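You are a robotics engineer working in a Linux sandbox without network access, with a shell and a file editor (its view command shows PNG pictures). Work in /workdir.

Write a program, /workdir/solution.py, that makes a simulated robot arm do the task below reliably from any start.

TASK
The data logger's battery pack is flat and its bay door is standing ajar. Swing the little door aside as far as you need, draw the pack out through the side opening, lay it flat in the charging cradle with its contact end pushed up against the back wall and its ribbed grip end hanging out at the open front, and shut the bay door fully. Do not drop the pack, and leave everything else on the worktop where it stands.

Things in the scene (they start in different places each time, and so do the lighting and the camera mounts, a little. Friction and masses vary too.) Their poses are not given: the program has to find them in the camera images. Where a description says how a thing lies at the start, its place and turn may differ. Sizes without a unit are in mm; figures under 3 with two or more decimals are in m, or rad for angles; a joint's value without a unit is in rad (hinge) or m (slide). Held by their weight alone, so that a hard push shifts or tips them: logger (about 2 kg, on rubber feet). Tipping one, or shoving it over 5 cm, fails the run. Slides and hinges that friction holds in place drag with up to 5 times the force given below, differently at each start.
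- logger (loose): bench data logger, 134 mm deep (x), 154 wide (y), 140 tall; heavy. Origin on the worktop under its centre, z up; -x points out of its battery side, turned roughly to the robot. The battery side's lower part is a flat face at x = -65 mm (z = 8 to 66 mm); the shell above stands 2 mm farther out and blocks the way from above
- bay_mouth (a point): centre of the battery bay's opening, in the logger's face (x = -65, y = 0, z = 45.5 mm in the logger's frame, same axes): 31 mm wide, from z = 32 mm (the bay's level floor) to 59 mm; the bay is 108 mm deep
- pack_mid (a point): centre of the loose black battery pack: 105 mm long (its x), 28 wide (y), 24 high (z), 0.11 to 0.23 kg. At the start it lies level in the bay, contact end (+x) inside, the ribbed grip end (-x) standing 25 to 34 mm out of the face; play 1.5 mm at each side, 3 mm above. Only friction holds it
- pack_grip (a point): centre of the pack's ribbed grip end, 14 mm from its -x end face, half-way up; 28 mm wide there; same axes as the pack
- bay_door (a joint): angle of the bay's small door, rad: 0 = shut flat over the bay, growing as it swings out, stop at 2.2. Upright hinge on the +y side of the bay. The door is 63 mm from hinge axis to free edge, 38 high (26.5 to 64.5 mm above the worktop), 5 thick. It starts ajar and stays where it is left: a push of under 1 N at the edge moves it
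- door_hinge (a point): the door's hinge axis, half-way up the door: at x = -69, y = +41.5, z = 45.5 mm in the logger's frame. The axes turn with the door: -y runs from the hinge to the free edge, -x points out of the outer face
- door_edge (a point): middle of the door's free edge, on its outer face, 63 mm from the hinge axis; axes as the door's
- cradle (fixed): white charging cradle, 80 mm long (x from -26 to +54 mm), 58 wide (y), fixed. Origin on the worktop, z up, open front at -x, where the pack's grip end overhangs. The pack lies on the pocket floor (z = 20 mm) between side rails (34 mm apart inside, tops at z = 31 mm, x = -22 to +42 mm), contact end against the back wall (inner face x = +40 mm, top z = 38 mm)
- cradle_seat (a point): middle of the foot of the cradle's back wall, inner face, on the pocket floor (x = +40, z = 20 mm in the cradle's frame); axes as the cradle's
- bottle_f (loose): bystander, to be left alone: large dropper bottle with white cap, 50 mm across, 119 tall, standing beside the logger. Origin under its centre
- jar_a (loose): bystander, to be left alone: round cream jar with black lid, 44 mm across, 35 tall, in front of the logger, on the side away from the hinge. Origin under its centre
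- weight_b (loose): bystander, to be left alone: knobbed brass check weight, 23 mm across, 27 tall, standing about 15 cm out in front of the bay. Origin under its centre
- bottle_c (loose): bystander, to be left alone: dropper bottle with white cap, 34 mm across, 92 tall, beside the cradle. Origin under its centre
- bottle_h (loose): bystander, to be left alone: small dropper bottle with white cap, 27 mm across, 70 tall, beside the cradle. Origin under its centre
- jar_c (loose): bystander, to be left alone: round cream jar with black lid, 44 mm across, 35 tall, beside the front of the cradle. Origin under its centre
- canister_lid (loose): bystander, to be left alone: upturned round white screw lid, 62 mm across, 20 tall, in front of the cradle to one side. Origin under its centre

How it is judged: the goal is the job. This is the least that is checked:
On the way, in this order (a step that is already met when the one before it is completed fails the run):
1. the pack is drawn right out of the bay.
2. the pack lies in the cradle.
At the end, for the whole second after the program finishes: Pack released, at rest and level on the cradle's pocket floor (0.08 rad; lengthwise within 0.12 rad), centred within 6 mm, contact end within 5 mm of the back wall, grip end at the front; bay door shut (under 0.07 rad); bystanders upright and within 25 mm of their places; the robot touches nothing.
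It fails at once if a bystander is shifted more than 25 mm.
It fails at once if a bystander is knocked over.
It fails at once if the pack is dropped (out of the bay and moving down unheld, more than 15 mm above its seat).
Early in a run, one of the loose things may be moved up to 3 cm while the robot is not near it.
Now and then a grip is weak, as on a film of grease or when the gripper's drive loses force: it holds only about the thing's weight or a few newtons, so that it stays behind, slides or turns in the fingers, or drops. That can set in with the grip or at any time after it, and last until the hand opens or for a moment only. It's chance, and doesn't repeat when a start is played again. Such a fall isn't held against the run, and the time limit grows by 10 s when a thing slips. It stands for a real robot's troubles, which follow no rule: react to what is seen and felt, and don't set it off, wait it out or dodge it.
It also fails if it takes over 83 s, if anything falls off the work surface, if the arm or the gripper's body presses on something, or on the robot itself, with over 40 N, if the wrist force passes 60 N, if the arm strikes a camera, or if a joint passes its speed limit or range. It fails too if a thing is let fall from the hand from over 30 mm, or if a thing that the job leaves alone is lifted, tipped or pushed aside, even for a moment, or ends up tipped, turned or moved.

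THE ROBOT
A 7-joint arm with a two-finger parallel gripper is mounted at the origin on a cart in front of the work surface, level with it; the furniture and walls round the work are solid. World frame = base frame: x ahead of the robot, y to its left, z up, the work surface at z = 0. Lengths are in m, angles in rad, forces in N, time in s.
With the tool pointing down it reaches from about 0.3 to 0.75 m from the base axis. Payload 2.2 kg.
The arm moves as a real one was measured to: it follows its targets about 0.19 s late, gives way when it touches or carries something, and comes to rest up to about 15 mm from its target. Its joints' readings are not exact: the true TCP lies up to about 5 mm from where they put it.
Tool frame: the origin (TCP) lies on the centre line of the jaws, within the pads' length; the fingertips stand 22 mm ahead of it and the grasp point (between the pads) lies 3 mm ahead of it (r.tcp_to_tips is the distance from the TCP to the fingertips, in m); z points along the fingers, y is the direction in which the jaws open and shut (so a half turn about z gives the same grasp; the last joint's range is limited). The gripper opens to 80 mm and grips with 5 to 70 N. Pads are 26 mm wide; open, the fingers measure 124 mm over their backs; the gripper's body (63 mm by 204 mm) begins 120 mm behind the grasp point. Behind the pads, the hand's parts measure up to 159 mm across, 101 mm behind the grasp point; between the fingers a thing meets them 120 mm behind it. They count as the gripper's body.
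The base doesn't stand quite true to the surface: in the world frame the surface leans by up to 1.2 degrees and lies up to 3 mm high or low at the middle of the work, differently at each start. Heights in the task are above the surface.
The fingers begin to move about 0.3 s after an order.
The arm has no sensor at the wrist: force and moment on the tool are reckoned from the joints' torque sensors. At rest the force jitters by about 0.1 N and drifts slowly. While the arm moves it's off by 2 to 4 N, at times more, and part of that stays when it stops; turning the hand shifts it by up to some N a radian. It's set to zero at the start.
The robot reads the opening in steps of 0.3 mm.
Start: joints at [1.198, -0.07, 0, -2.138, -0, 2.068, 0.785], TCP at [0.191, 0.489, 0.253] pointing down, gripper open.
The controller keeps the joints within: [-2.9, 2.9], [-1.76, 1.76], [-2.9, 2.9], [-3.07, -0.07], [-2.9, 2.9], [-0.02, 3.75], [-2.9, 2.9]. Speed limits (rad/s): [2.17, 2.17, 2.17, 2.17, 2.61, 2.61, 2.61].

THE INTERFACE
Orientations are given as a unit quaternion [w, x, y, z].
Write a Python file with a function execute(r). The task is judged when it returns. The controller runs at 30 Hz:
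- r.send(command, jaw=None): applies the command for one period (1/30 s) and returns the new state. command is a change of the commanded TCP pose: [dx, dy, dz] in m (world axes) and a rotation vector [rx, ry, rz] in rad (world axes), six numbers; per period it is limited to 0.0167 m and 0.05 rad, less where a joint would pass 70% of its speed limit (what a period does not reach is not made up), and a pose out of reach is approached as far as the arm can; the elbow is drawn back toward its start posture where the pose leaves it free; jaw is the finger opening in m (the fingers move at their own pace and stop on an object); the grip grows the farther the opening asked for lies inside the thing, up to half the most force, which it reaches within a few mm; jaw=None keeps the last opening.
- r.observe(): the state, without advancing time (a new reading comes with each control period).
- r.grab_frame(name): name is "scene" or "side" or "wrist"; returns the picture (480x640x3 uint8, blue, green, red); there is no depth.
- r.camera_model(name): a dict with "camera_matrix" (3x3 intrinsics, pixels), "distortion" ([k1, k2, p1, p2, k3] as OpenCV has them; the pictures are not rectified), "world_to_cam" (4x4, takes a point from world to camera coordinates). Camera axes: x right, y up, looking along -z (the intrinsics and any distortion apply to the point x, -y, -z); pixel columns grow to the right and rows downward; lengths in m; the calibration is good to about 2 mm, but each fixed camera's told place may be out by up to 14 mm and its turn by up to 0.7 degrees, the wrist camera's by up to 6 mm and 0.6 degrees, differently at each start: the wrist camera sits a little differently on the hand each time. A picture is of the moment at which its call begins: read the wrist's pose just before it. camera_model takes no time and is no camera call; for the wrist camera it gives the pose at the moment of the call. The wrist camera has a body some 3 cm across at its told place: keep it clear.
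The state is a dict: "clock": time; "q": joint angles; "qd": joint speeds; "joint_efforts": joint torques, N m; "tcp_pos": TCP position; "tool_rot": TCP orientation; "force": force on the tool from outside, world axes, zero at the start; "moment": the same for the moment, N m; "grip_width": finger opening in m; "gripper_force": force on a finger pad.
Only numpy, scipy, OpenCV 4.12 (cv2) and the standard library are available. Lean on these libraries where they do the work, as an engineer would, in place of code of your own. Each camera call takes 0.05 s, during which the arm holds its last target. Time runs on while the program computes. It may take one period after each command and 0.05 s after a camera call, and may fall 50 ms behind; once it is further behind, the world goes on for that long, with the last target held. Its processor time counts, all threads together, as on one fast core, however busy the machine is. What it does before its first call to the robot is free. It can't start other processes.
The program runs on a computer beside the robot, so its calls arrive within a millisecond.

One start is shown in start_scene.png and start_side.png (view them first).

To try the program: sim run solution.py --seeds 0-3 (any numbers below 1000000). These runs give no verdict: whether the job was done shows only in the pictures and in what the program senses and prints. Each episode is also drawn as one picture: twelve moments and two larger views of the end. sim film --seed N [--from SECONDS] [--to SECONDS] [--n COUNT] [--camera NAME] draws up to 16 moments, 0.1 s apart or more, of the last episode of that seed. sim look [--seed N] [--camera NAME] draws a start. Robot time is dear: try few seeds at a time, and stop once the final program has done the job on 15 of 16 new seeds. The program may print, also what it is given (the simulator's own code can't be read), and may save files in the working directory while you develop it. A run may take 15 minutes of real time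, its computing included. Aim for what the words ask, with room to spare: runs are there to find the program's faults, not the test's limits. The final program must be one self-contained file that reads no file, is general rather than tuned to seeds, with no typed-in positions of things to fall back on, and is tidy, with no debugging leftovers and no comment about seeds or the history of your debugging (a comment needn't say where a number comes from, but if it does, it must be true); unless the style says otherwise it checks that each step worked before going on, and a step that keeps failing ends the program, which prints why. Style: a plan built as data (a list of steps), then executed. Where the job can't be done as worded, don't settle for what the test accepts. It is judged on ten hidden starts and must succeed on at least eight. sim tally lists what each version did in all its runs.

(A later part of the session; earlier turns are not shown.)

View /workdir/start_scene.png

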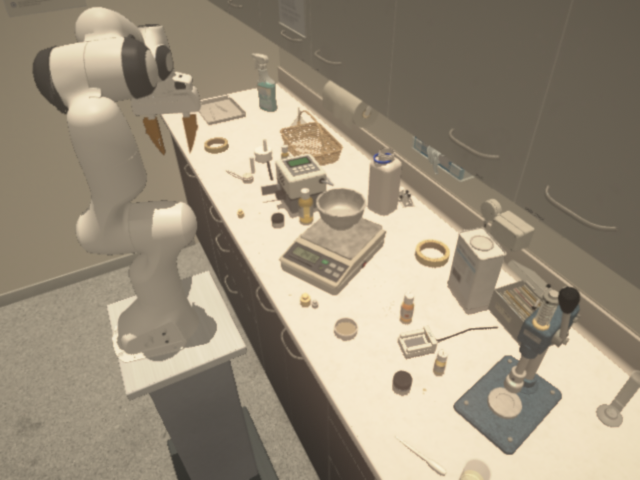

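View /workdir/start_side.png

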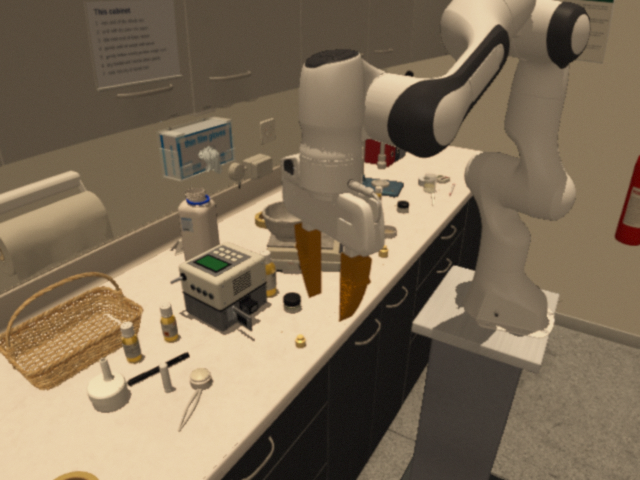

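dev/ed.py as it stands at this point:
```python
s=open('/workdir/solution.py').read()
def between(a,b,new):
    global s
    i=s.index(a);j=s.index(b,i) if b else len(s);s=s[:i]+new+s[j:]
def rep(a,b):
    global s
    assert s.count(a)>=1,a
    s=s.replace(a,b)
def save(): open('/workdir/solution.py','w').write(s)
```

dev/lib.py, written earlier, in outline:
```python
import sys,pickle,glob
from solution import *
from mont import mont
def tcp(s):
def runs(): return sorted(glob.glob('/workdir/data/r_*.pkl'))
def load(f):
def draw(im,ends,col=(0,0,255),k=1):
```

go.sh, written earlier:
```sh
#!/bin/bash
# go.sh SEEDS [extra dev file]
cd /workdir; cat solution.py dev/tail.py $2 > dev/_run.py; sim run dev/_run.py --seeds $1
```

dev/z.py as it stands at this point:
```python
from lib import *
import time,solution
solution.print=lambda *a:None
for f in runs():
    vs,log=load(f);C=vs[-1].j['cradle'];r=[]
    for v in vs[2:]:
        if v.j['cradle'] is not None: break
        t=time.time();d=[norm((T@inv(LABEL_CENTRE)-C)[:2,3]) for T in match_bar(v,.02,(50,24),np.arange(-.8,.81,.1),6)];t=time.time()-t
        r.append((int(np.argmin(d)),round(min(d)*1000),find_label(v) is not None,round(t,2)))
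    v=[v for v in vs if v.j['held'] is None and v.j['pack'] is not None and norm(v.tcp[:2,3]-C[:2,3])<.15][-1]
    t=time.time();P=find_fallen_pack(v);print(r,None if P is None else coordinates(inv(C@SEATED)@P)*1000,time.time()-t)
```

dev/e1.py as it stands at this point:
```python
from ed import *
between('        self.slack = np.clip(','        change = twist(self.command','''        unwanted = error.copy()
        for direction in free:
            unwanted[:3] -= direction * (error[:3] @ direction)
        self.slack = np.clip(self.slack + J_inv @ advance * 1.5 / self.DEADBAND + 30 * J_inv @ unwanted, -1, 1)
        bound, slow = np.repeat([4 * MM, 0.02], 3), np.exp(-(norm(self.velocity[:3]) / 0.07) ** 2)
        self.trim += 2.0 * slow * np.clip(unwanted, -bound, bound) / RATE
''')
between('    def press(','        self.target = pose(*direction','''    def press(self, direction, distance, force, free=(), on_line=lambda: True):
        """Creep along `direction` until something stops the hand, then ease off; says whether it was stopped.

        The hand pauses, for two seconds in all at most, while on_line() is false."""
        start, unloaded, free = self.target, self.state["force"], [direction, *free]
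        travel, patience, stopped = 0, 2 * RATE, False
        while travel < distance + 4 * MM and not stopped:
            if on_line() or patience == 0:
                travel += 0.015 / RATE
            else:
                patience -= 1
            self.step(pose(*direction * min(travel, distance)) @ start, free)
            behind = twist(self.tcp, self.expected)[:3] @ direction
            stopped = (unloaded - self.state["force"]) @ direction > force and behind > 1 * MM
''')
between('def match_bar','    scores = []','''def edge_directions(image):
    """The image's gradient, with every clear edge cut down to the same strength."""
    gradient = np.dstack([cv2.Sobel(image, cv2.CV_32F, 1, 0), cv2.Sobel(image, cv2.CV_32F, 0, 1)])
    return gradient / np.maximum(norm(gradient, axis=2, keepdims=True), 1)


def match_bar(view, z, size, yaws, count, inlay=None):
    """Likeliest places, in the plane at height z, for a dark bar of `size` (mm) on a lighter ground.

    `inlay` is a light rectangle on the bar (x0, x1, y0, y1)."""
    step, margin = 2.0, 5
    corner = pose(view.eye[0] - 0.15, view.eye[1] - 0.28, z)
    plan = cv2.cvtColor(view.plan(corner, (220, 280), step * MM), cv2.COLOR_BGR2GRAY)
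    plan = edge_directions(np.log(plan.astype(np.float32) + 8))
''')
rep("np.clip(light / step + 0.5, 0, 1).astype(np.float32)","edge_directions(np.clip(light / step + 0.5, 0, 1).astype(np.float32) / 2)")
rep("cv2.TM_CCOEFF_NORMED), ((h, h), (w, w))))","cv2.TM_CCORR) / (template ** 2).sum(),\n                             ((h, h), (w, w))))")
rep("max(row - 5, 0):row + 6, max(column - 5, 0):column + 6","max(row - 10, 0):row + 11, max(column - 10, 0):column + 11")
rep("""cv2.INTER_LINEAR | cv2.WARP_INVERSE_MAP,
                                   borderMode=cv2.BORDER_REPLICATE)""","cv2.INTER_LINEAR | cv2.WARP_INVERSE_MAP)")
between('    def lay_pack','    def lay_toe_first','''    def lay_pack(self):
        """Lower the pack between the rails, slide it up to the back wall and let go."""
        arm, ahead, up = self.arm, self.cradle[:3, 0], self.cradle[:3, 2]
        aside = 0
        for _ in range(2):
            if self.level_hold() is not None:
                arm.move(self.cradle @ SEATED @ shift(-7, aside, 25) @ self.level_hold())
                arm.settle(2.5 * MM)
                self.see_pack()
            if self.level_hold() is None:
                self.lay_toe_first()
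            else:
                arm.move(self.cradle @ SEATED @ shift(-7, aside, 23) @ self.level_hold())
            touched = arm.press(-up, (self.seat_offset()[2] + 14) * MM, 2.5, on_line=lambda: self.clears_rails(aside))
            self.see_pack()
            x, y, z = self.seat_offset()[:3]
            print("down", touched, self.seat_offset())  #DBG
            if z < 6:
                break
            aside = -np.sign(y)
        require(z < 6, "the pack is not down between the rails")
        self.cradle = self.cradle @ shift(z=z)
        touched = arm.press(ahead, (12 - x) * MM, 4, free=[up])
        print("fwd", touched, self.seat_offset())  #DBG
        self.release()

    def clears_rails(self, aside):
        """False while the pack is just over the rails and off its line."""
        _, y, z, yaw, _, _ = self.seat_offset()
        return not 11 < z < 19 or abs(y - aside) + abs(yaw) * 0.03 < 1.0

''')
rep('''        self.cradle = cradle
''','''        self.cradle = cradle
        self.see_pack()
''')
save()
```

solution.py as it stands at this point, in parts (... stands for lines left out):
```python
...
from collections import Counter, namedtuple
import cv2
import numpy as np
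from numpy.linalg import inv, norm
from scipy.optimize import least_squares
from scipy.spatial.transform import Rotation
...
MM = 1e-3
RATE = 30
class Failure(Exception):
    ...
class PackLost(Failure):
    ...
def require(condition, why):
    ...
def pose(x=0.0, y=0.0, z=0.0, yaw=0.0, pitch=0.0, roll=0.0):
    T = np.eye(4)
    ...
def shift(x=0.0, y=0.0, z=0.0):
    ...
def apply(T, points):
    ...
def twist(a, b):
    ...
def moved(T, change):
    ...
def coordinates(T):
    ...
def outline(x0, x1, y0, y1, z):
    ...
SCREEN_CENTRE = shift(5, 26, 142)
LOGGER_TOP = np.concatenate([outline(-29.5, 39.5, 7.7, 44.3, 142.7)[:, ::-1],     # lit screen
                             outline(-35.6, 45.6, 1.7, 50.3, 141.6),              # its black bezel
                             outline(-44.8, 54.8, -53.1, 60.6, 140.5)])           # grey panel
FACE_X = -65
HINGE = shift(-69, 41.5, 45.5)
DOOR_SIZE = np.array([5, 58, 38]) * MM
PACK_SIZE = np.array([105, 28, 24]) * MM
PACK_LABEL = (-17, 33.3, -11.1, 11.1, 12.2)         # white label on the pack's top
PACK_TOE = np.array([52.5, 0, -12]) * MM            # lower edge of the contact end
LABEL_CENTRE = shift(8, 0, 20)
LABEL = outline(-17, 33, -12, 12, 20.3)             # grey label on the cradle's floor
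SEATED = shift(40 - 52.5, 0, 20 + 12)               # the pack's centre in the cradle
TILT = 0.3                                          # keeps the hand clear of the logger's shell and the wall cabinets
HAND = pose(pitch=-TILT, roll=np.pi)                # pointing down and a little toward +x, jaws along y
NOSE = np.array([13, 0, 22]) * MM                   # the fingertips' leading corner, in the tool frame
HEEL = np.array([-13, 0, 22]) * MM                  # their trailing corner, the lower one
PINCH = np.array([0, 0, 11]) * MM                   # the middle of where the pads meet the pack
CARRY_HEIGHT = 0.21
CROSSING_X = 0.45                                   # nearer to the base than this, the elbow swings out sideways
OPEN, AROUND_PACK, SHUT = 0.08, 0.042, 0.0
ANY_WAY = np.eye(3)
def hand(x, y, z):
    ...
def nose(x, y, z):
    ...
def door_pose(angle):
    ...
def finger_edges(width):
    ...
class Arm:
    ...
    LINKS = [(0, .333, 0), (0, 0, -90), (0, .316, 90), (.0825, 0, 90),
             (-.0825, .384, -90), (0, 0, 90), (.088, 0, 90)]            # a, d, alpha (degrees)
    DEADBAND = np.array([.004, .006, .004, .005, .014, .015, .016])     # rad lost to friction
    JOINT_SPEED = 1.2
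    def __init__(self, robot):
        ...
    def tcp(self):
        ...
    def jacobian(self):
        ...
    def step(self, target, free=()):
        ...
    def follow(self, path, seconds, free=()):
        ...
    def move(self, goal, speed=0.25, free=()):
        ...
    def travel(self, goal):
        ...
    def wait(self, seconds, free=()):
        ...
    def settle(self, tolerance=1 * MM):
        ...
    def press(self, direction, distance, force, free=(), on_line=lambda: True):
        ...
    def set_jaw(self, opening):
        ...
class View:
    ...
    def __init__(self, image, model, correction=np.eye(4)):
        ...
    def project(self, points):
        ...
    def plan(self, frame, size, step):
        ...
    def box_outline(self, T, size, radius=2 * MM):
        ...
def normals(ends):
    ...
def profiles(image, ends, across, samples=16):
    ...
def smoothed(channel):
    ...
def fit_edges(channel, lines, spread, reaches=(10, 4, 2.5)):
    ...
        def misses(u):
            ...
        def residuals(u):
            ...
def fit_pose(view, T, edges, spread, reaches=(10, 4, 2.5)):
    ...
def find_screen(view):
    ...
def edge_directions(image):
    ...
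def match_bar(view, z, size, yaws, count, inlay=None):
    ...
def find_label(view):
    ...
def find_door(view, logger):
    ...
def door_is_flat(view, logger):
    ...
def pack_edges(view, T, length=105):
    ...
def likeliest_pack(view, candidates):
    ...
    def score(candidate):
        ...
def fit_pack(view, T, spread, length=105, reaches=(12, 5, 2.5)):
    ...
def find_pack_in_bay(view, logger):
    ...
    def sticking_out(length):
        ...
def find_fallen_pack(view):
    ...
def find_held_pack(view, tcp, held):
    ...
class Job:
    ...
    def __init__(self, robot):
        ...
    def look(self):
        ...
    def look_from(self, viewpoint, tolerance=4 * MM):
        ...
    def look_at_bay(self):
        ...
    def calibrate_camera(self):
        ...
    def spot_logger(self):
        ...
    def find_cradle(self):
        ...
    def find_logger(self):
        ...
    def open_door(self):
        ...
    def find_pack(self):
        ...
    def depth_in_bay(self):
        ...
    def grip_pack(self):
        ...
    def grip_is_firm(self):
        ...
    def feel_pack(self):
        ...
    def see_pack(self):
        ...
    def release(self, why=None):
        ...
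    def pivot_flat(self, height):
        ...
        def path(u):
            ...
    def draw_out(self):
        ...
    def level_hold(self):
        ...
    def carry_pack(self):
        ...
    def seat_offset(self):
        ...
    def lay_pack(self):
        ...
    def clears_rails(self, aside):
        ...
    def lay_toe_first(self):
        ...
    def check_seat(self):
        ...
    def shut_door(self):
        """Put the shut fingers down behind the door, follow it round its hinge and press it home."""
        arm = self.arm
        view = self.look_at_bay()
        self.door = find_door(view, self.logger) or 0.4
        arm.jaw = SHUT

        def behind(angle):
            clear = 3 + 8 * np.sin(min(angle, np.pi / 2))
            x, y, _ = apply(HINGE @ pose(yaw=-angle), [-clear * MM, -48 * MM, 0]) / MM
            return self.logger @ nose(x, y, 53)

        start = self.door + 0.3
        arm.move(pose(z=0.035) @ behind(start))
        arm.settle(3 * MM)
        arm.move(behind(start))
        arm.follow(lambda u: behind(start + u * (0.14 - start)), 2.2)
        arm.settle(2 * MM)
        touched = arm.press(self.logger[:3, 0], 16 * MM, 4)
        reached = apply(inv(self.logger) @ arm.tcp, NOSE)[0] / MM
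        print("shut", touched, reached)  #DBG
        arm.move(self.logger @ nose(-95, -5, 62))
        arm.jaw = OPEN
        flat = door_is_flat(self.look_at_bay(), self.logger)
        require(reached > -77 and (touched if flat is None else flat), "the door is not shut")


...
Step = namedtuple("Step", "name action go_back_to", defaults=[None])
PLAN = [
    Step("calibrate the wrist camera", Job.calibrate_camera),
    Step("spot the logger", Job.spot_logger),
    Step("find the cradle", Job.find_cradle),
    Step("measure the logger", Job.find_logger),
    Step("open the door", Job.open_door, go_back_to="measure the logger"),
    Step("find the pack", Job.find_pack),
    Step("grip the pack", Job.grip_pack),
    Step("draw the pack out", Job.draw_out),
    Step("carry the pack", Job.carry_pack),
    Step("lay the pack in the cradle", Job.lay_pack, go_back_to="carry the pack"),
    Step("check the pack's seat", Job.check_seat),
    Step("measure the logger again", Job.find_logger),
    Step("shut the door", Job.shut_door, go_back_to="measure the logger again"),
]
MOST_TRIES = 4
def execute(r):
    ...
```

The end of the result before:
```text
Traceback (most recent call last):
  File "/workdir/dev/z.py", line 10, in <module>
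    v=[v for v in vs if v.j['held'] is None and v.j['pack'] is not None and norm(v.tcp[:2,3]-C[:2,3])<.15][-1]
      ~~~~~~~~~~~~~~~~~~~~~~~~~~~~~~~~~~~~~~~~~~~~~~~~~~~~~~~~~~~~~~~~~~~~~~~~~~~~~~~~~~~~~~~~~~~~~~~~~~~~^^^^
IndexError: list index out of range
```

```bash
cd /workdir; sed -i 's/for f in runs():/for f in runs()[1:]:/' dev/z.py; python3 dev/z.py
```

```text
[(0, 2, True, 0.09)] [ 0.01  0.27  1.68 -4.15  8.8  -2.58] 0.7167966365814209
[(0, 5, True, 0.09)] [ 1.05  0.39  1.21  2.55  5.16 -9.24] 0.7108559608459473
[(0, 3, True, 0.08)] [  0.73  -2.33   0.22  -9.54  19.98 -10.98] 0.6761064529418945
[(0, 2, True, 0.08)] [  1.01  -1.73   0.88  -0.06  25.34 -83.46] 0.7259781360626221
[(0, 3, True, 0.09), (0, 5, True, 0.09), (0, 3, True, 0.09), (0, 3, True, 0.09), (0, 4, True, 0.08), (0, 6, True, 0.09)] [  0.93   2.39  -4.07   4.06 -29.72  32.69] 0.7086248397827148
[(0, 8, True, 0.09)] [ 1.35  0.71 -2.47  3.16  1.1  20.49] 0.7137303352355957
[(0, 5, True, 0.08)] [ 0.98 -0.73  0.25  4.78 26.87 -2.56] 0.7465362548828125
[(0, 8, True, 0.09)] [  0.8   -0.83  -3.43  -3.63 -25.31   7.1 ] 0.7382495403289795
[(0, 2, True, 0.08)] [  1.66  -0.65  -1.52  -1.64  13.66 -19.25] 0.6114838123321533
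```

```bash
cd /workdir; cat > dev/f.sh <<'E'
grep -v -E "calibrate|spot the|drawn|printed|qmin|^    logger|s  (find the cradle|measure the|open the|grip the|draw the|carry the|check the|shut the)" | awk '/^    held/{t=$0; gsub(/[\[\]]/," ",t); split(t,a," "); if (a[6]<45&&a[6]>-45&&a[8]>0.75&&a[2]<4&&a[2]>-4) next} {print}'
E
(dev/go.sh 6; dev/go.sh 4;  dev/go.sh 9-12) | bash dev/f.sh
```

```text
seed 6: ran (59.1 s, 0.05 s of it while the program computed)
  peaks (forces smoothed over 0.04 s; joint_speed as a share of its limit): {'wrist_N': 3.78, 'joint_speed': 0.42}
    data/r_1799215426.680.pkl
    cradle [ 608.11 -320.99   -5.03  -91.15    0.18    0.08]
    door 1.9200000000000013 0.3225936114741102
     13.1 s  find the pack
    stub [-48.3    1.55  44.57  -1.03   0.35   0.11] 31 0.9713983050847458
    grip 0.026025 35.00337460107403 [   34.41     0.      20.35    -0.39  -301.8  -3140.92]
    cradle [0.29 0.98 7.03 5.01 0.01 0.04] [1.   1.   1.   0.88]
     27.0 s  lay the pack in the cradle
    down True [-7.16 -0.   22.66  0.27  0.37  2.13]
    down True [-7.81 -0.33 20.02  1.45 -2.45 -4.05]
     31.5 s  failed: the pack is not down between the rails
    cradle [ 0.59  0.3  -0.38  3.02  0.08  0.1 ] [1. 1. 1. 1.]
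     35.4 s  lay the pack in the cradle
    down True [-7.9  -0.19  3.35  3.82 -1.95 -3.21]
    fwd True [ 1.34 -0.24  1.7   1.67  2.21  0.02]
    seated [ 1.17 -1.76 -3.73  2.6   8.18 -0.06] 1.0
    door 1.9200000000000013 0.3643483698109548
    shut True -74.5103969771404
    flat [-2.13 -0.   -2.5  11.1  -0.34  0.01] [1. 1.]
    The pack is in the cradle and the door is shut.
1 run
seed 4: ran (51.47 s)
  peaks (forces smoothed over 0.04 s; joint_speed as a share of its limit): {'wrist_N': 6.49, 'joint_speed': 0.39}
    data/r_1799215463.640.pkl
    cradle [ 540.54 -319.11    5.79 -165.21   -0.     -0.01]
    door 1.7600000000000011 0.3714241268319898
     12.5 s  find the pack
    stub [-41.     0.39  45.42   1.1    0.07  -0.07] 25 0.7735849056603773
    grip 0.026025 34.96974974870682 [  41.67    0.     22.01    0.51 -299.81 3140.98]
    cradle [-0.11  2.57 -0.82  1.29  0.09  0.07] [1. 1. 1. 1.]
     25.8 s  lay the pack in the cradle
    down True [ -5.68  -0.46  -0.2    2.16 -33.08  -5.29]
    fwd True [  2.07   0.56   0.87   1.25 -26.68   2.41]
    seated [ 1.32 -0.99  1.25 -1.24 25.62  0.88] 0.9772151898734177
    door 1.8000000000000012 0.33930550469446813
    shut True -72.30925860444462
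    flat [-0.53 -0.   -3.19  3.76 -0.53  0.01] [1. 1.]
    The pack is in the cradle and the door is shut.
1 run
seed 9: ran (50.08 s, 0.05 s of it while the program computed)
  peaks (forces smoothed over 0.04 s; joint_speed as a share of its limit): {'wrist_N': 6.0, 'joint_speed': 0.38}
    data/r_1799215492.661.pkl
    cradle [ 596.58  352.56    0.83 -164.76    0.     -0.02]
    door 1.7600000000000011 0.25433493108293936
     10.9 s  find the pack
    stub [-40.94   1.99  44.56   3.63   0.13  -0.19] 25 0.9752358490566038
    grip 0.026025 34.99672204256058 [  41.08    0.     21.89    0.02 -299.57 3140.4 ]
    cradle [-2.17  1.47 -2.27  7.22  0.04  0.07] [1. 1. 1. 1.]
     24.8 s  lay the pack in the cradle
    down True [-6.87 -0.62 12.54 -1.56  0.79 -1.22]
    down True [-6.72  1.75 -0.6   0.03 -7.27  0.25]
    fwd True [-0.01  0.54  0.08 -1.76 -2.04 -3.49]
    seated [ 0.73  2.76  0.67 -0.25  7.31 -3.95] 1.0
    door 1.680000000000001 0.25492689596218465
    shut True -71.9344149127635
    flat [ 0.07  0.   -5.23  4.8  -0.91  0.04] [1. 1.]
    The pack is in the cradle and the door is shut.
seed 10: ran (51.32 s, 0.05 s of it while the program computed)
  peaks (forces smoothed over 0.04 s; joint_speed as a share of its limit): {'wrist_N': 5.0, 'joint_speed': 0.46}
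    data/r_1799215492.611.pkl
    cradle [ 497.39 -262.33   -2.32  190.03    0.03    0.04]
    door 1.8000000000000012 0.3277404648173218
     12.9 s  find the pack
    stub [-40.89   1.85  44.73  -0.63   0.19   0.07] 25 1.0
    grip 0.026025 35.34711868836894 [  41.28    0.     22.52   -3.2  -300.73 3138.4 ]
    cradle [ 0.09  2.99  2.32 -1.94  0.01 -0.01] [1.   1.   0.88 1.  ]
     26.3 s  lay the pack in the cradle
    down True [-6.71 -1.51  0.21  1.25 -0.86 -3.37]
    fwd True [ 1.39  0.33 -0.13 -0.3   1.63  2.56]
    seated [ 0.9  -0.93  0.23 -3.39 21.05  2.42] 1.0
    door 1.8000000000000012 0.3519427264811522
    shut True -73.67941382727602
    flat [-1.   -0.   -3.84  7.23 -0.66  0.02] [1. 1.]
    The pack is in the cradle and the door is shut.
seed 11: ran (51.98 s, 0.05 s of it while the program computed)
  peaks (forces smoothed over 0.04 s; joint_speed as a share of its limit): {'wrist_N': 3.97, 'joint_speed': 0.41}
    data/r_1799215492.642.pkl
    cradle [ 540.15 -326.17    4.45 -188.11   -0.06   -0.01]
    door 1.8200000000000012 0.43136517736868385
     12.7 s  find the pack
    stub [-42.63   0.6   44.53   1.26   0.15  -0.03] 27 1.0
    grip 0.026025 34.95306685566902 [  39.88    0.     21.85    0.98 -299.68 3141.31]
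    cradle [-0.75  2.58 -2.05  6.48 -0.02 -0.01] [1. 1. 1. 1.]
     25.7 s  lay the pack in the cradle
    down True [-7.31 -1.1  18.05  0.7  -5.69 -3.56]
    down True [ -5.34   0.16  -0.52   3.15 -11.24  -4.2 ]
    fwd True [ 1.18  1.57  0.2   4.07 -4.32  1.55]
    seated [ 0.83 -0.9   0.32  0.95 -7.43  1.63] 1.0
    door 1.8400000000000012 0.3632319788221949
    shut True -74.42379193184365
    flat [-1.06 -0.   -3.72  3.03 -0.63  0.03] [1. 1.]
    The pack is in the cradle and the door is shut.
seed 12: ran (48.02 s, 0.05 s of it while the program computed)
  peaks (forces smoothed over 0.04 s; joint_speed as a share of its limit): {'wrist_N': 5.78, 'joint_speed': 0.35}
    data/r_1799215492.347.pkl
    cradle [ 578.45  318.43    8.58 -195.69   -0.04    0.02]
    door 1.8000000000000012 0.3836654874950192
     10.9 s  find the pack
    stub [-36.16   1.52  45.64   1.17   0.12  -0.04] 21 0.8086734693877551
    grip 0.025678 34.9926982820034 [  45.26    0.     23.25    0.66 -299.64 3140.8 ]
    cradle [-1.66  0.28 -4.18  8.89  0.01  0.04] [0.94 1.   1.   0.94]
     24.6 s  lay the pack in the cradle
    down True [ -6.3    0.8   -3.21  -4.12 -21.02   3.54]
    fwd True [  0.01  -2.5    0.52  -5.5  -19.48  -0.92]
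    seated [ -0.73  -0.29   0.29  -1.09 -30.8   -0.38] 1.0
    door 1.8000000000000012 0.3289945698348566
    shut True -70.89456163962096
    flat [ 1.06  0.   -5.05  6.17 -0.87  0.04] [0.38 1.  ]
    The pack is in the cradle and the door is shut.
4 run
```

```bash
cd /workdir; cat > dev/e1.py <<'E'
from ed import *
between('    def press(','        self.target = pose(*direction','''    def press(self, direction, distance, force, free=(), on_line=lambda: True):
        """Creep along `direction` until something stops the hand, then ease off; says whether it was stopped.

        The force reading is rough in motion, so the hand must also have stalled and fallen behind.
        It pauses, for two seconds in all at most, while on_line() is false."""
        start, unloaded, free = self.target, self.state["force"], [direction, *free]
        travel, patience, stopped, trail = 0, 2 * RATE, False, []
        while travel < distance + 4 * MM and not stopped:
            if on_line() or patience == 0:
                travel += 0.015 / RATE
            else:
                patience -= 1
            self.step(pose(*direction * min(travel, distance)) @ start, free)
            trail.append(self.state["tcp_pos"] @ direction)
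            stalled = travel > 10 * MM and trail[-1] - trail[-7] < 0.7 * MM
            behind = twist(self.tcp, self.expected)[:3] @ direction > 3 * MM
            stopped = stalled and behind and (unloaded - self.state["force"]) @ direction > force
''')
rep("(12 - x) * MM, 4,","(14 - x) * MM, 3,")
rep("self.logger[:3, 0], 16 * MM, 4)","self.logger[:3, 0], 18 * MM, 3)")
save()
E
python3 dev/e1.py
cat > dev/fault.py <<'E'

# ---- development only: weaken the first grip
import json as _js
def _claim():
    for k,c in enumerate(_js.load(open('dev/faults.json'))):
        try: _os.mkdir(f'dev/claim_{k}'); return c
        except FileExistsError: pass
_F=_claim(); _st={'t0':None,'over':False}
def _send(s,c,jaw=None):
    t=s.r.observe()['clock']
    if _st['t0'] is None and _jobs[-1].held is not None: _st['t0']=t; print('FAULT',_F,t)
    on=_st['t0'] is not None and not _st['over'] and _F[0]<=t-_st['t0']<_F[0]+_F[1]
    if _st['t0'] is not None and jaw>.03: _st['over']=True; on=False
    out=s.r.send(c,_F[2] if on else jaw); _st['on']=on
    if on and _F[3]:
        if round(t*30)%20==0: print('  true force',round(out['gripper_force'],1),out['grip_width'])
        out=dict(out,gripper_force=35.)
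    return out
def _obs(s):
    o=s.r.observe(); return dict(o,gripper_force=35.) if _st.get('on') and _F[3] else o
_R.send=_send; _R.observe=_obs
E
rm -rf dev/claim_*; echo '[[0,99,0.0275,1],[0,99,0.0265,1],[4.5,99,0.027,1],[4.5,0.4,0.0275,1]]' > dev/faults.json; dev/go.sh 13-16 dev/fault.py | bash dev/f.sh
```

```text
seed 13: ran (61.52 s, 0.7 s of it while the program computed)
  peaks (forces smoothed over 0.04 s; joint_speed as a share of its limit): {'wrist_N': 4.8, 'joint_speed': 0.36}
    data/r_1799215569.063.pkl
    cradle [ 501.81  340.68    7.26 -253.26    0.02    0.03]
    door 1.8000000000000012 0.33873396339368983
     11.4 s  find the pack
    stub [-39.63   1.46  44.83  -0.92   0.21   0.08] 23 0.9270833333333334
    grip 0.026025 35.04124827577925 [   41.95     0.      22.8      0.33  -300.93 -3140.59]
    FAULT [0, 99, 0.0275, 1] 16.1333
      true force 4.6 0.02776
      true force 4.6 0.02776
      true force 4.6 0.02776
    held [ -2.94   0.06 -12.11   0.79 319.75  -0.62] 1.0
      true force 4.6 0.02776
      true force 4.6 0.02776
     21.7 s  failed: the pack has slipped in the fingers
     21.7 s  find the pack
    stub [-32.5    0.11  43.98  -0.1   -0.    -0.  ] 17 0.05416666666666666
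    fallen [ 388.34 -252.9    13.1  -107.87    8.74   -3.98] 1.0
    near [ 388.59 -250.77   14.22 -102.95   22.06   -7.2 ] 1.0
    grip 0.025678 34.93409961462021 [   31.36     0.      25.73    -1.56  -300.21 -3141.58]
    cradle [-3.87  0.72 -2.74  3.15  0.11  0.07] [1. 1. 1. 1.]
     39.6 s  lay the pack in the cradle
    down True [ -5.83   0.86  -1.39  -6.74 -12.93   3.62]
    fwd True [-0.24 -2.83  0.6  -0.68 -8.7  -4.46]
    seated [ 0.32  0.95  1.3  -1.61  3.03 -3.94] 0.9680379746835444
    door 1.8200000000000012 0.3208352188800833
    shut True -73.2168414161148
    flat [-0.43 -0.   -4.87  0.94 -0.82  0.03] [1. 1.]
    The pack is in the cradle and the door is shut.
seed 14: ran (47.98 s, 0.05 s of it while the program computed)
  peaks (forces smoothed over 0.04 s; joint_speed as a share of its limit): {'wrist_N': 5.58, 'joint_speed': 0.36}
    data/r_1799215569.146.pkl
    cradle [515.89 382.42   5.27 133.58  -0.08  -0.02]
    door 1.7600000000000011 0.31118871039037943
     11.2 s  find the pack
    stub [-43.63   2.    44.47   0.48   0.21   0.08] 27 0.9738636363636363
    grip 0.026025 34.86686423420906 [   38.44     0.      21.32     0.17  -300.81 -3140.74]
    FAULT [4.5, 99, 0.027, 1] 15.8833
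      true force 34.9 0.026025
      true force 9.8 0.027066
      true force 9.8 0.027066
      true force 9.8 0.027066
      true force 9.8 0.027066
      true force 9.8 0.027066
      true force 9.8 0.027066
      true force 9.8 0.027066
    cradle [-2.04  2.1  -3.81  2.77 -0.03 -0.02] [1. 1. 1. 1.]
     24.8 s  lay the pack in the cradle
      true force 9.8 0.027066
      true force 9.8 0.027066
      true force 9.8 0.027066
      true force 9.8 0.027066
      true force 9.8 0.027066
      true force 9.8 0.027066
    down True [ -6.22   0.69  -2.4   -2.14 -25.31   3.56]
      true force 9.8 0.027066
      true force 9.8 0.027066
    fwd True [ -1.06  -0.95   0.44  -1.89 -22.45  -4.4 ]
    seated [  0.25   2.51   0.82   2.37 -18.84  -4.17] 1.0
    door 1.7600000000000011 0.31286412666306923
    shut True -72.73731493640956
    flat [-1.84 -0.   -0.99 -0.25 -0.1  -0.01] [0.94 1.  ]
    The pack is in the cradle and the door is shut.
seed 15: ran (51.9 s)
  peaks (forces smoothed over 0.04 s; joint_speed as a share of its limit): {'wrist_N': 5.09, 'joint_speed': 0.39}
    data/r_1799215569.094.pkl
    cradle [ 550.42 -308.29   -3.34  -73.67    0.01    0.02]
    door 1.8800000000000012 0.3597182983173086
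     12.5 s  find the pack
    stub [-39.75   1.27  44.5   -0.33   0.15   0.1 ] 23 0.9650735294117647
    grip 0.026025 34.96055334806442 [   42.05     0.      22.78    -2.03  -301.54 -3141.52]
    FAULT [0, 99, 0.0265, 1] 16.6333
      true force 35.0 0.026025
      true force 13.3 0.026719
      true force 13.3 0.026719
      true force 13.3 0.026719
      true force 13.3 0.026719
      true force 13.3 0.026719
      true force 13.3 0.026719
      true force 13.3 0.026719
      true force 13.3 0.026719
      true force 13.3 0.026719
      true force 13.3 0.026719
      true force 13.3 0.026719
      true force 13.3 0.026719
      true force 13.3 0.026719
      true force 13.3 0.026719
      true force 13.3 0.026719
      true force 13.3 0.026719
    cradle [ 0.08  2.17 -0.45  3.09  0.04  0.03] [1.   1.   0.94 1.  ]
     26.2 s  lay the pack in the cradle
      true force 13.3 0.026719
      true force 13.3 0.026719
      true force 13.3 0.026719
      true force 13.3 0.026719
      true force 13.3 0.026719
      true force 13.3 0.026719
      true force 13.3 0.026719
      true force 13.3 0.026719
    down True [ -5.9   -0.77  -1.71   5.54 -32.12  -6.63]
      true force 13.3 0.026719
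      true force 13.3 0.026719
    fwd True [  1.91   0.56   0.79  -1.54 -26.14   4.29]
    seated [ 1.69 -1.34  0.89 -0.33  4.75  5.06] 1.0
    door 1.8800000000000012 0.3347733463011257
    shut True -73.28690416260775
    flat [-0.69  0.   -4.33 -2.04 -0.7   0.04] [1. 1.]
    The pack is in the cradle and the door is shut.
seed 16: ran (55.62 s)
  peaks (forces smoothed over 0.04 s; joint_speed as a share of its limit): {'wrist_N': 6.25, 'joint_speed': 0.33}
    data/r_1799215569.154.pkl
    cradle [555.06 356.55   6.45 206.76  -0.06  -0.02]
    door 1.680000000000001 0.2968935399854449
     11.5 s  find the pack
    stub [-39.3    2.24  45.19   0.45   0.19  -0.11] 23 1.0
    grip 0.026025 34.95368108153343 [  43.04    0.     22.64   -0.39 -300.51 3140.66]
    FAULT [4.5, 0.4, 0.0275, 1] 16.2
     18.6 s  failed: the grip has weakened
     18.6 s  find the pack
    stub [-76.44   0.9   44.97   6.73 -28.61  -0.43] 59 1.0
    grip 0.025678 34.978076219558716 [  33.99    0.     20.03   -0.68 -301.74 3140.97]
    cradle [-3.2   0.22 -2.29  6.71  0.08  0.09] [0.88 1.   1.   1.  ]
     31.3 s  lay the pack in the cradle
    down True [ -6.31   0.13  -2.32  -1.01 -26.95   1.43]
    fwd True [  0.45  -0.25   0.34   0.7  -19.89  -4.62]
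    seated [ 0.51  1.84  1.3   3.52  5.68 -2.8 ] 0.8561708860759493
    door 1.680000000000001 0.30576871895594127
    shut True -68.35542901961891
    flat [ 1.56 -0.   -4.11 -3.12 -0.78  0.03] [0.94 1.  ]
    The pack is in the cradle and the door is shut.
4 run
```

```bash
cd /workdir; rm -rf dev/claim_*; echo '[[5,99,0.0277,1],[5,0.7,0.0278,1],[3.6,99,0.029,1],[5.3,99,0.029,1]]' > dev/faults.json; dev/go.sh 17-20 dev/fault.py | bash dev/f.sh | uniq
```

```text
seed 17: stopped at 29.88 s: the force at the wrist passed 60 N (29.88 s, 0.23 s of it while the program computed)
  peaks (forces smoothed over 0.04 s; joint_speed as a share of its limit): {'wrist_N': 65.25, 'joint_speed': 0.36}
    data/r_1799215628.552.pkl
    cradle [ 486.5  -332.34    3.34    2.81   -0.06   -0.04]
    door 1.8200000000000012 0.27020595269024805
     12.6 s  find the pack
    stub [-41.51   1.81  44.44   0.05   0.2    0.08] 25 1.0
    grip 0.026025 35.14432651660172 [  40.61    0.     22.45    0.92 -302.16 3141.19]
    FAULT [5.3, 99, 0.029, 1] 16.4667
      true force 0.0 0.029147999999999997
    held [   3.56    0.16   28.75   10.18 -604.25    4.68] 0.07472701149425287
      true force 0.0 0.029147999999999997
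    cradle [-0.88  3.16 -4.31  0.63 -0.04 -0.04] [1. 1. 1. 1.]
    held [  13.57    0.99   21.22   14.01 -281.65   -2.62] 0.11097701149425288
     26.5 s  lay the pack in the cradle
      true force 0.0 0.029147999999999997
    held [  14.84    0.35   19.09   -0.69 -194.89   -0.84] 0.09514367816091952
      true force 0.0 0.029147999999999997
seed 18: stopped at 27.88 s: the force at the wrist passed 60 N (27.88 s, 0.3 s of it while the program computed)
  peaks (forces smoothed over 0.04 s; joint_speed as a share of its limit): {'wrist_N': 61.18, 'joint_speed': 0.29}
    data/r_1799215628.473.pkl
    cradle [482.55 385.03   4.44  52.19   0.     0.01]
    door 1.740000000000001 0.3441899698885792
     11.2 s  find the pack
    stub [-45.25   1.93  44.15  -0.27   0.16  -0.01] 29 1.0
    grip 0.026025 34.98065650463104 [  36.93    0.     20.62   -0.62 -299.54 3140.58]
    FAULT [3.6, 99, 0.029, 1] 15.7833
      true force 0.0 0.029147999999999997
    held [  10.07    0.09   17.51  -14.86 -513.87    5.06] 0.1274525316455696
      true force 0.0 0.029147999999999997
    cradle [-4.13  1.63  2.53  4.63  0.02  0.  ] [0.69 1.   1.   1.  ]
    held [  18.57   -0.01   11.25   21.65 -207.98   -3.15] 0.09418103448275862
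     24.6 s  lay the pack in the cradle
      true force 0.0 0.029147999999999997
    held [  15.73    0.18   27.59  -12.51 -337.41   -0.13] 0.04022988505747127
      true force 0.0 0.029147999999999997
seed 19: stopped at 27.69 s: the force at the wrist passed 60 N (27.69 s, 0.29 s of it while the program computed)
  peaks (forces smoothed over 0.04 s; joint_speed as a share of its limit): {'wrist_N': 61.72, 'joint_speed': 0.29}
    data/r_1799215628.407.pkl
    cradle [504.19 366.18   8.88  34.35   0.02   0.02]
    door 1.8000000000000012 0.33589914218857725
     11.3 s  find the pack
    stub [-39.14   1.62  44.9   -0.02   0.15   0.04] 23 0.9650735294117647
    grip 0.025678 34.997457414865494 [  42.89    0.     22.26    1.21 -299.1  3140.66]
    FAULT [5, 0.7, 0.0278, 1] 15.9833
      true force 6.2 0.027413
    held [   5.53   -0.93   38.99   -3.8  -516.23    0.45] 0.18264240506329116
    cradle [-3.13  1.59 -0.7   6.4   0.03 -0.02] [0.62 1.   1.   1.  ]
    held [   9.98    0.53   19.29  -32.79 -142.77    1.29] 0.1355890804597701
     24.7 s  lay the pack in the cradle
    held [  11.72    1.28   18.    -14.55 -139.64    5.84] 0.10400862068965518
seed 20: ran (56.83 s, 0.05 s of it while the program computed)
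  peaks (forces smoothed over 0.04 s; joint_speed as a share of its limit): {'wrist_N': 5.68, 'joint_speed': 0.34}
    data/r_1799215628.407.pkl
    cradle [537.5  318.8    1.41 276.01   0.01  -0.01]
    door 1.8000000000000012 0.29782927448963464
     11.4 s  find the pack
    stub [-39.63   1.9   45.69   0.95   0.08   0.01] 23 0.7132352941176471
    grip 0.026025 34.97321292757988 [  42.1     0.     22.49    1.64 -300.05 3140.55]
    FAULT [5, 99, 0.0277, 1] 16.1167
     17.7 s  failed: the grip has weakened
     17.7 s  find the pack
    stub [-39.52   1.11  45.72   3.16   0.09  -0.  ] 23 0.7426470588235294
    grip 0.025331 34.997022449970245 [  42.71    0.     22.04    1.86 -300.28 3140.31]
    cradle [-2.59  1.31 -1.14  8.58  0.    0.  ] [1. 1. 1. 1.]
     32.8 s  lay the pack in the cradle
    down True [ -5.29   0.51  -0.92   0.35 -27.47   2.73]
    fwd True [ -0.18  -0.52   0.23   0.75 -18.83  -4.67]
    seated [  0.33  -0.17   0.6   -1.25 -13.93  -4.33] 0.9924050632911392
    door 1.8000000000000012 0.2805562834339251
    shut True -68.16028160252773
    flat [ 0.97  0.   -4.52 16.3  -0.8   0.03] [1.   0.81]
    The pack is in the cradle and the door is shut.
4 run
```

```bash
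cd /workdir; ls data/r_17992156*; cat > dev/z.py <<'E'
from lib import *
o=[]
for f in sorted(glob.glob('data/r_1799215628*')):
    vs,log=load(f);print(f,[(round(v.s['clock'],1),round(v.s['grip_width']*1000,1)) for v in vs])
    k=[i for i,v in enumerate(vs) if v.j['held'] is not None];o+=[overlay(vs[i],vs[min(i+1,len(vs)-1)].j) for i in k[1:4]]
cv2.imwrite('pics/a.png',mont(o))
E
python3 dev/z.py; sim film --seed 19 --from 20.5 --to 24 --n 12 --camera side
```

View /workdir/pics/a.png

```text
data/r_1799215628.407.pkl
data/r_1799215628.473.pkl
data/r_1799215628.552.pkl
data/r_1799215628.407.pkl [(0.0, 80.5), (0.1, 80.5), (2.6, 80.2), (5.8, 80.2), (11.4, 79.1), (11.7, 80.2), (19.1, 80.2), (26.6, 25.3), (30.8, 25.3), (32.7, 25.3), (32.8, 25.3), (34.2, 25.3), (37.1, 25.3), (41.8, 80.2), (46.1, 80.2), (47.7, 80.2), (55.5, 69.4)]
data/r_1799215628.473.pkl [(0.0, 80.5), (0.1, 80.5), (2.6, 80.2), (5.8, 80.2), (11.2, 56.2), (11.5, 78.8), (18.1, 26.0), (22.6, 29.1), (24.5, 29.1), (24.6, 29.1), (26.4, 29.1)]
data/r_1799215628.552.pkl [(0.0, 80.5), (0.1, 80.5), (3.8, 80.2), (7.2, 80.2), (12.6, 62.8), (12.9, 79.8), (18.9, 26.0), (23.8, 29.1), (26.4, 29.1), (26.5, 29.1), (28.6, 29.1)]
picture: /workdir/pics/part_0_19.png
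```

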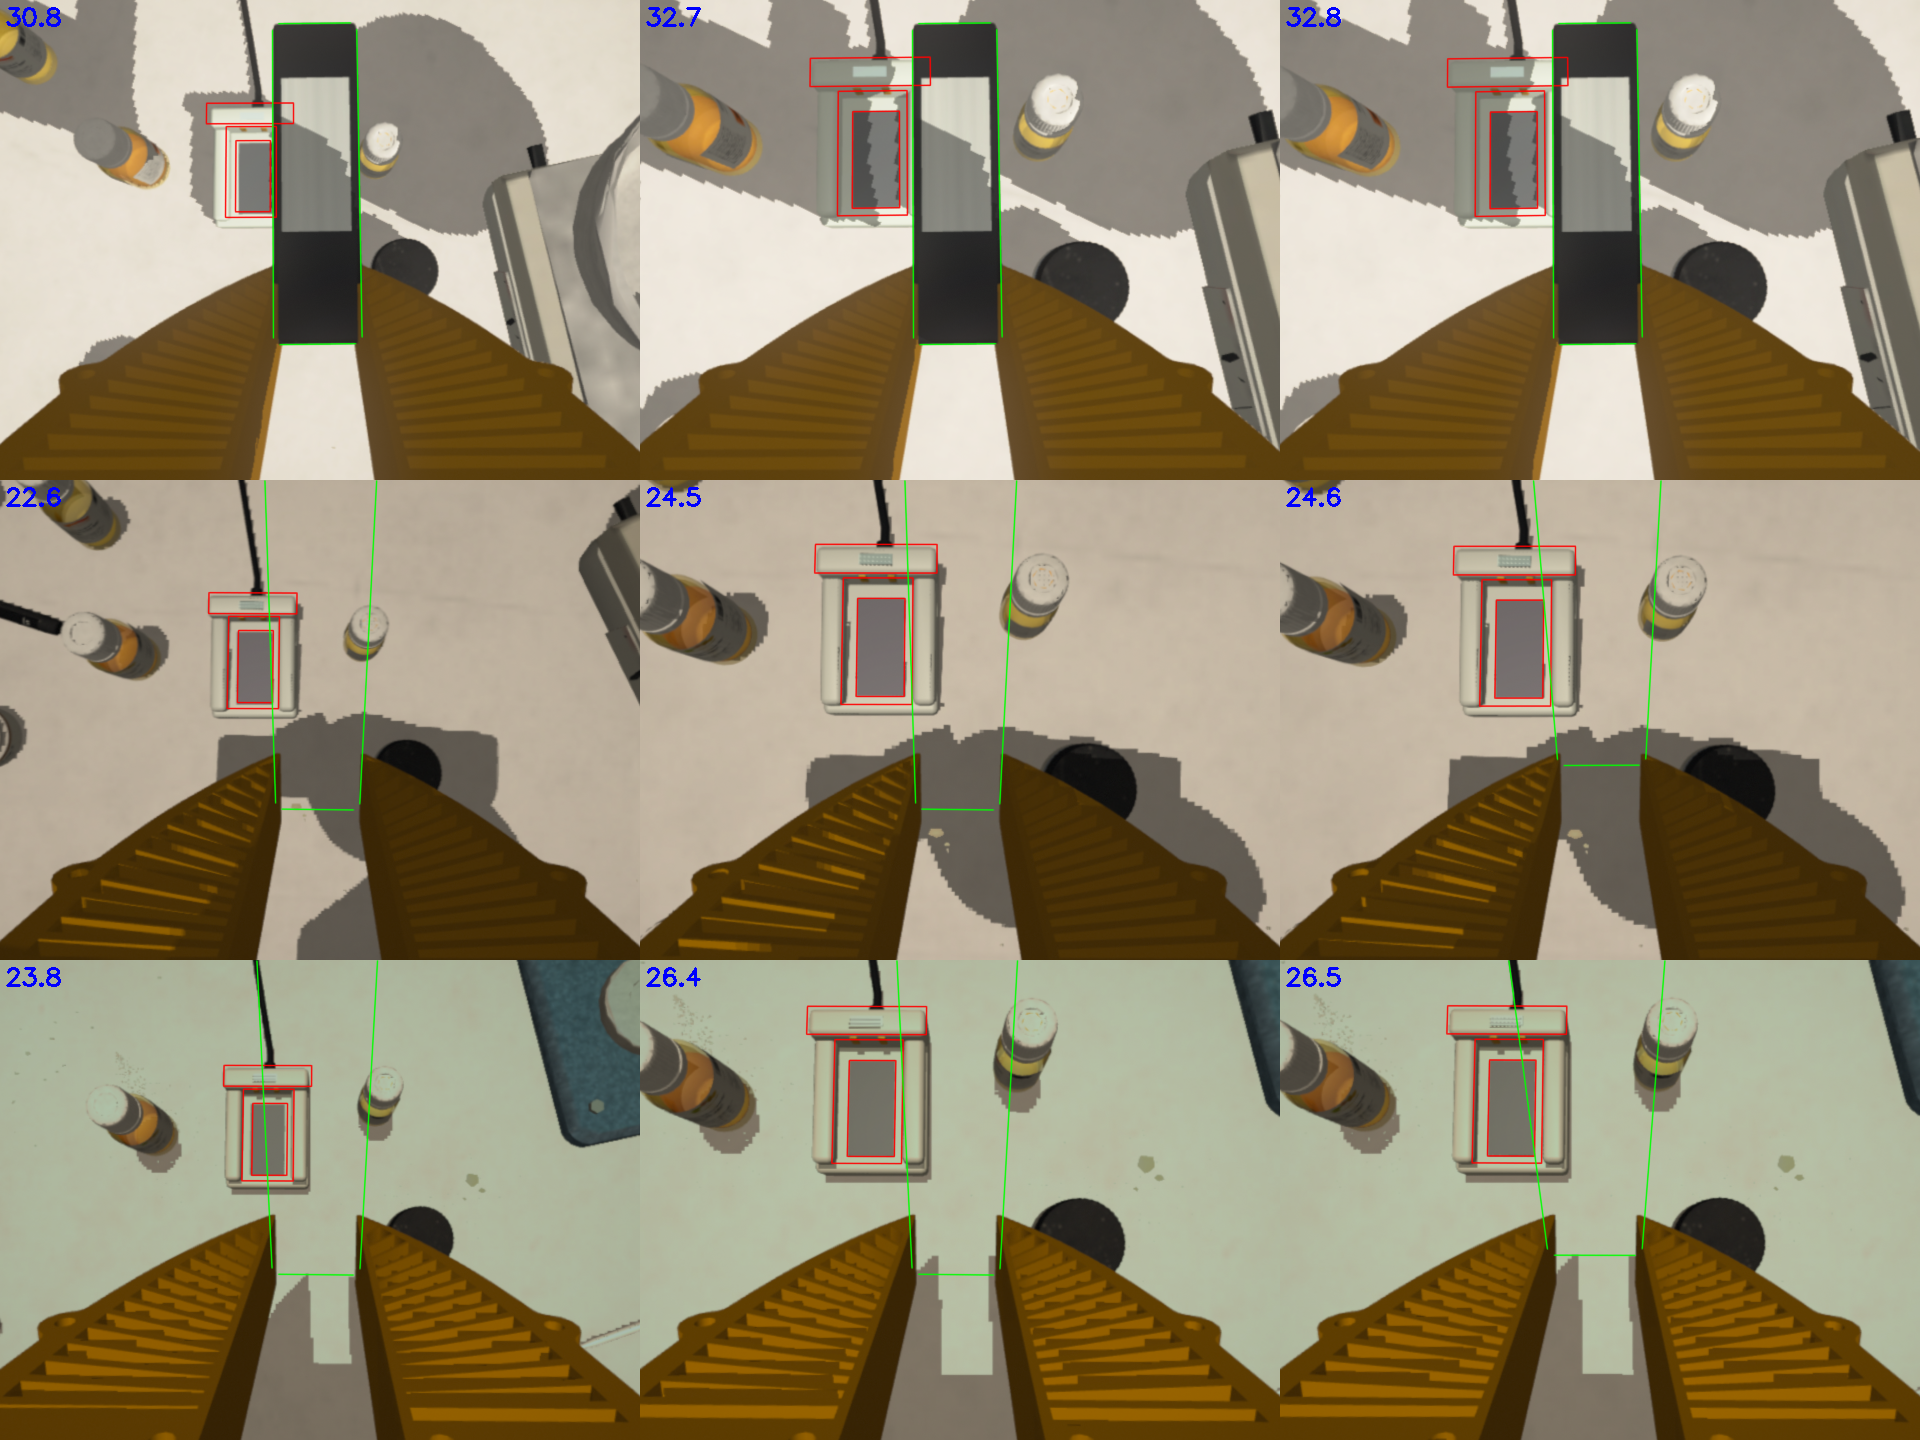

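```bash
cd /workdir; sim film --seed 19 --from 21 --to 23.2 --n 12 --camera wrist; sim film --seed 18 --from 19.4 --to 21.6 --n 8 --camera scene;  sim film --seed 17 --from 21.8 --to 24 --n 8 --camera scene; ls -t pics | head -4
```

```text
picture: /workdir/pics/part_1_19.png
picture: /workdir/pics/part_2_18.png
picture: /workdir/pics/part_3_17.png
part_3_17.png
part_2_18.png
part_1_19.png
part_0_19.png
```

View /workdir/pics/part_1_19.png

View /workdir/pics/part_2_18.png

View /workdir/pics/part_3_17.png

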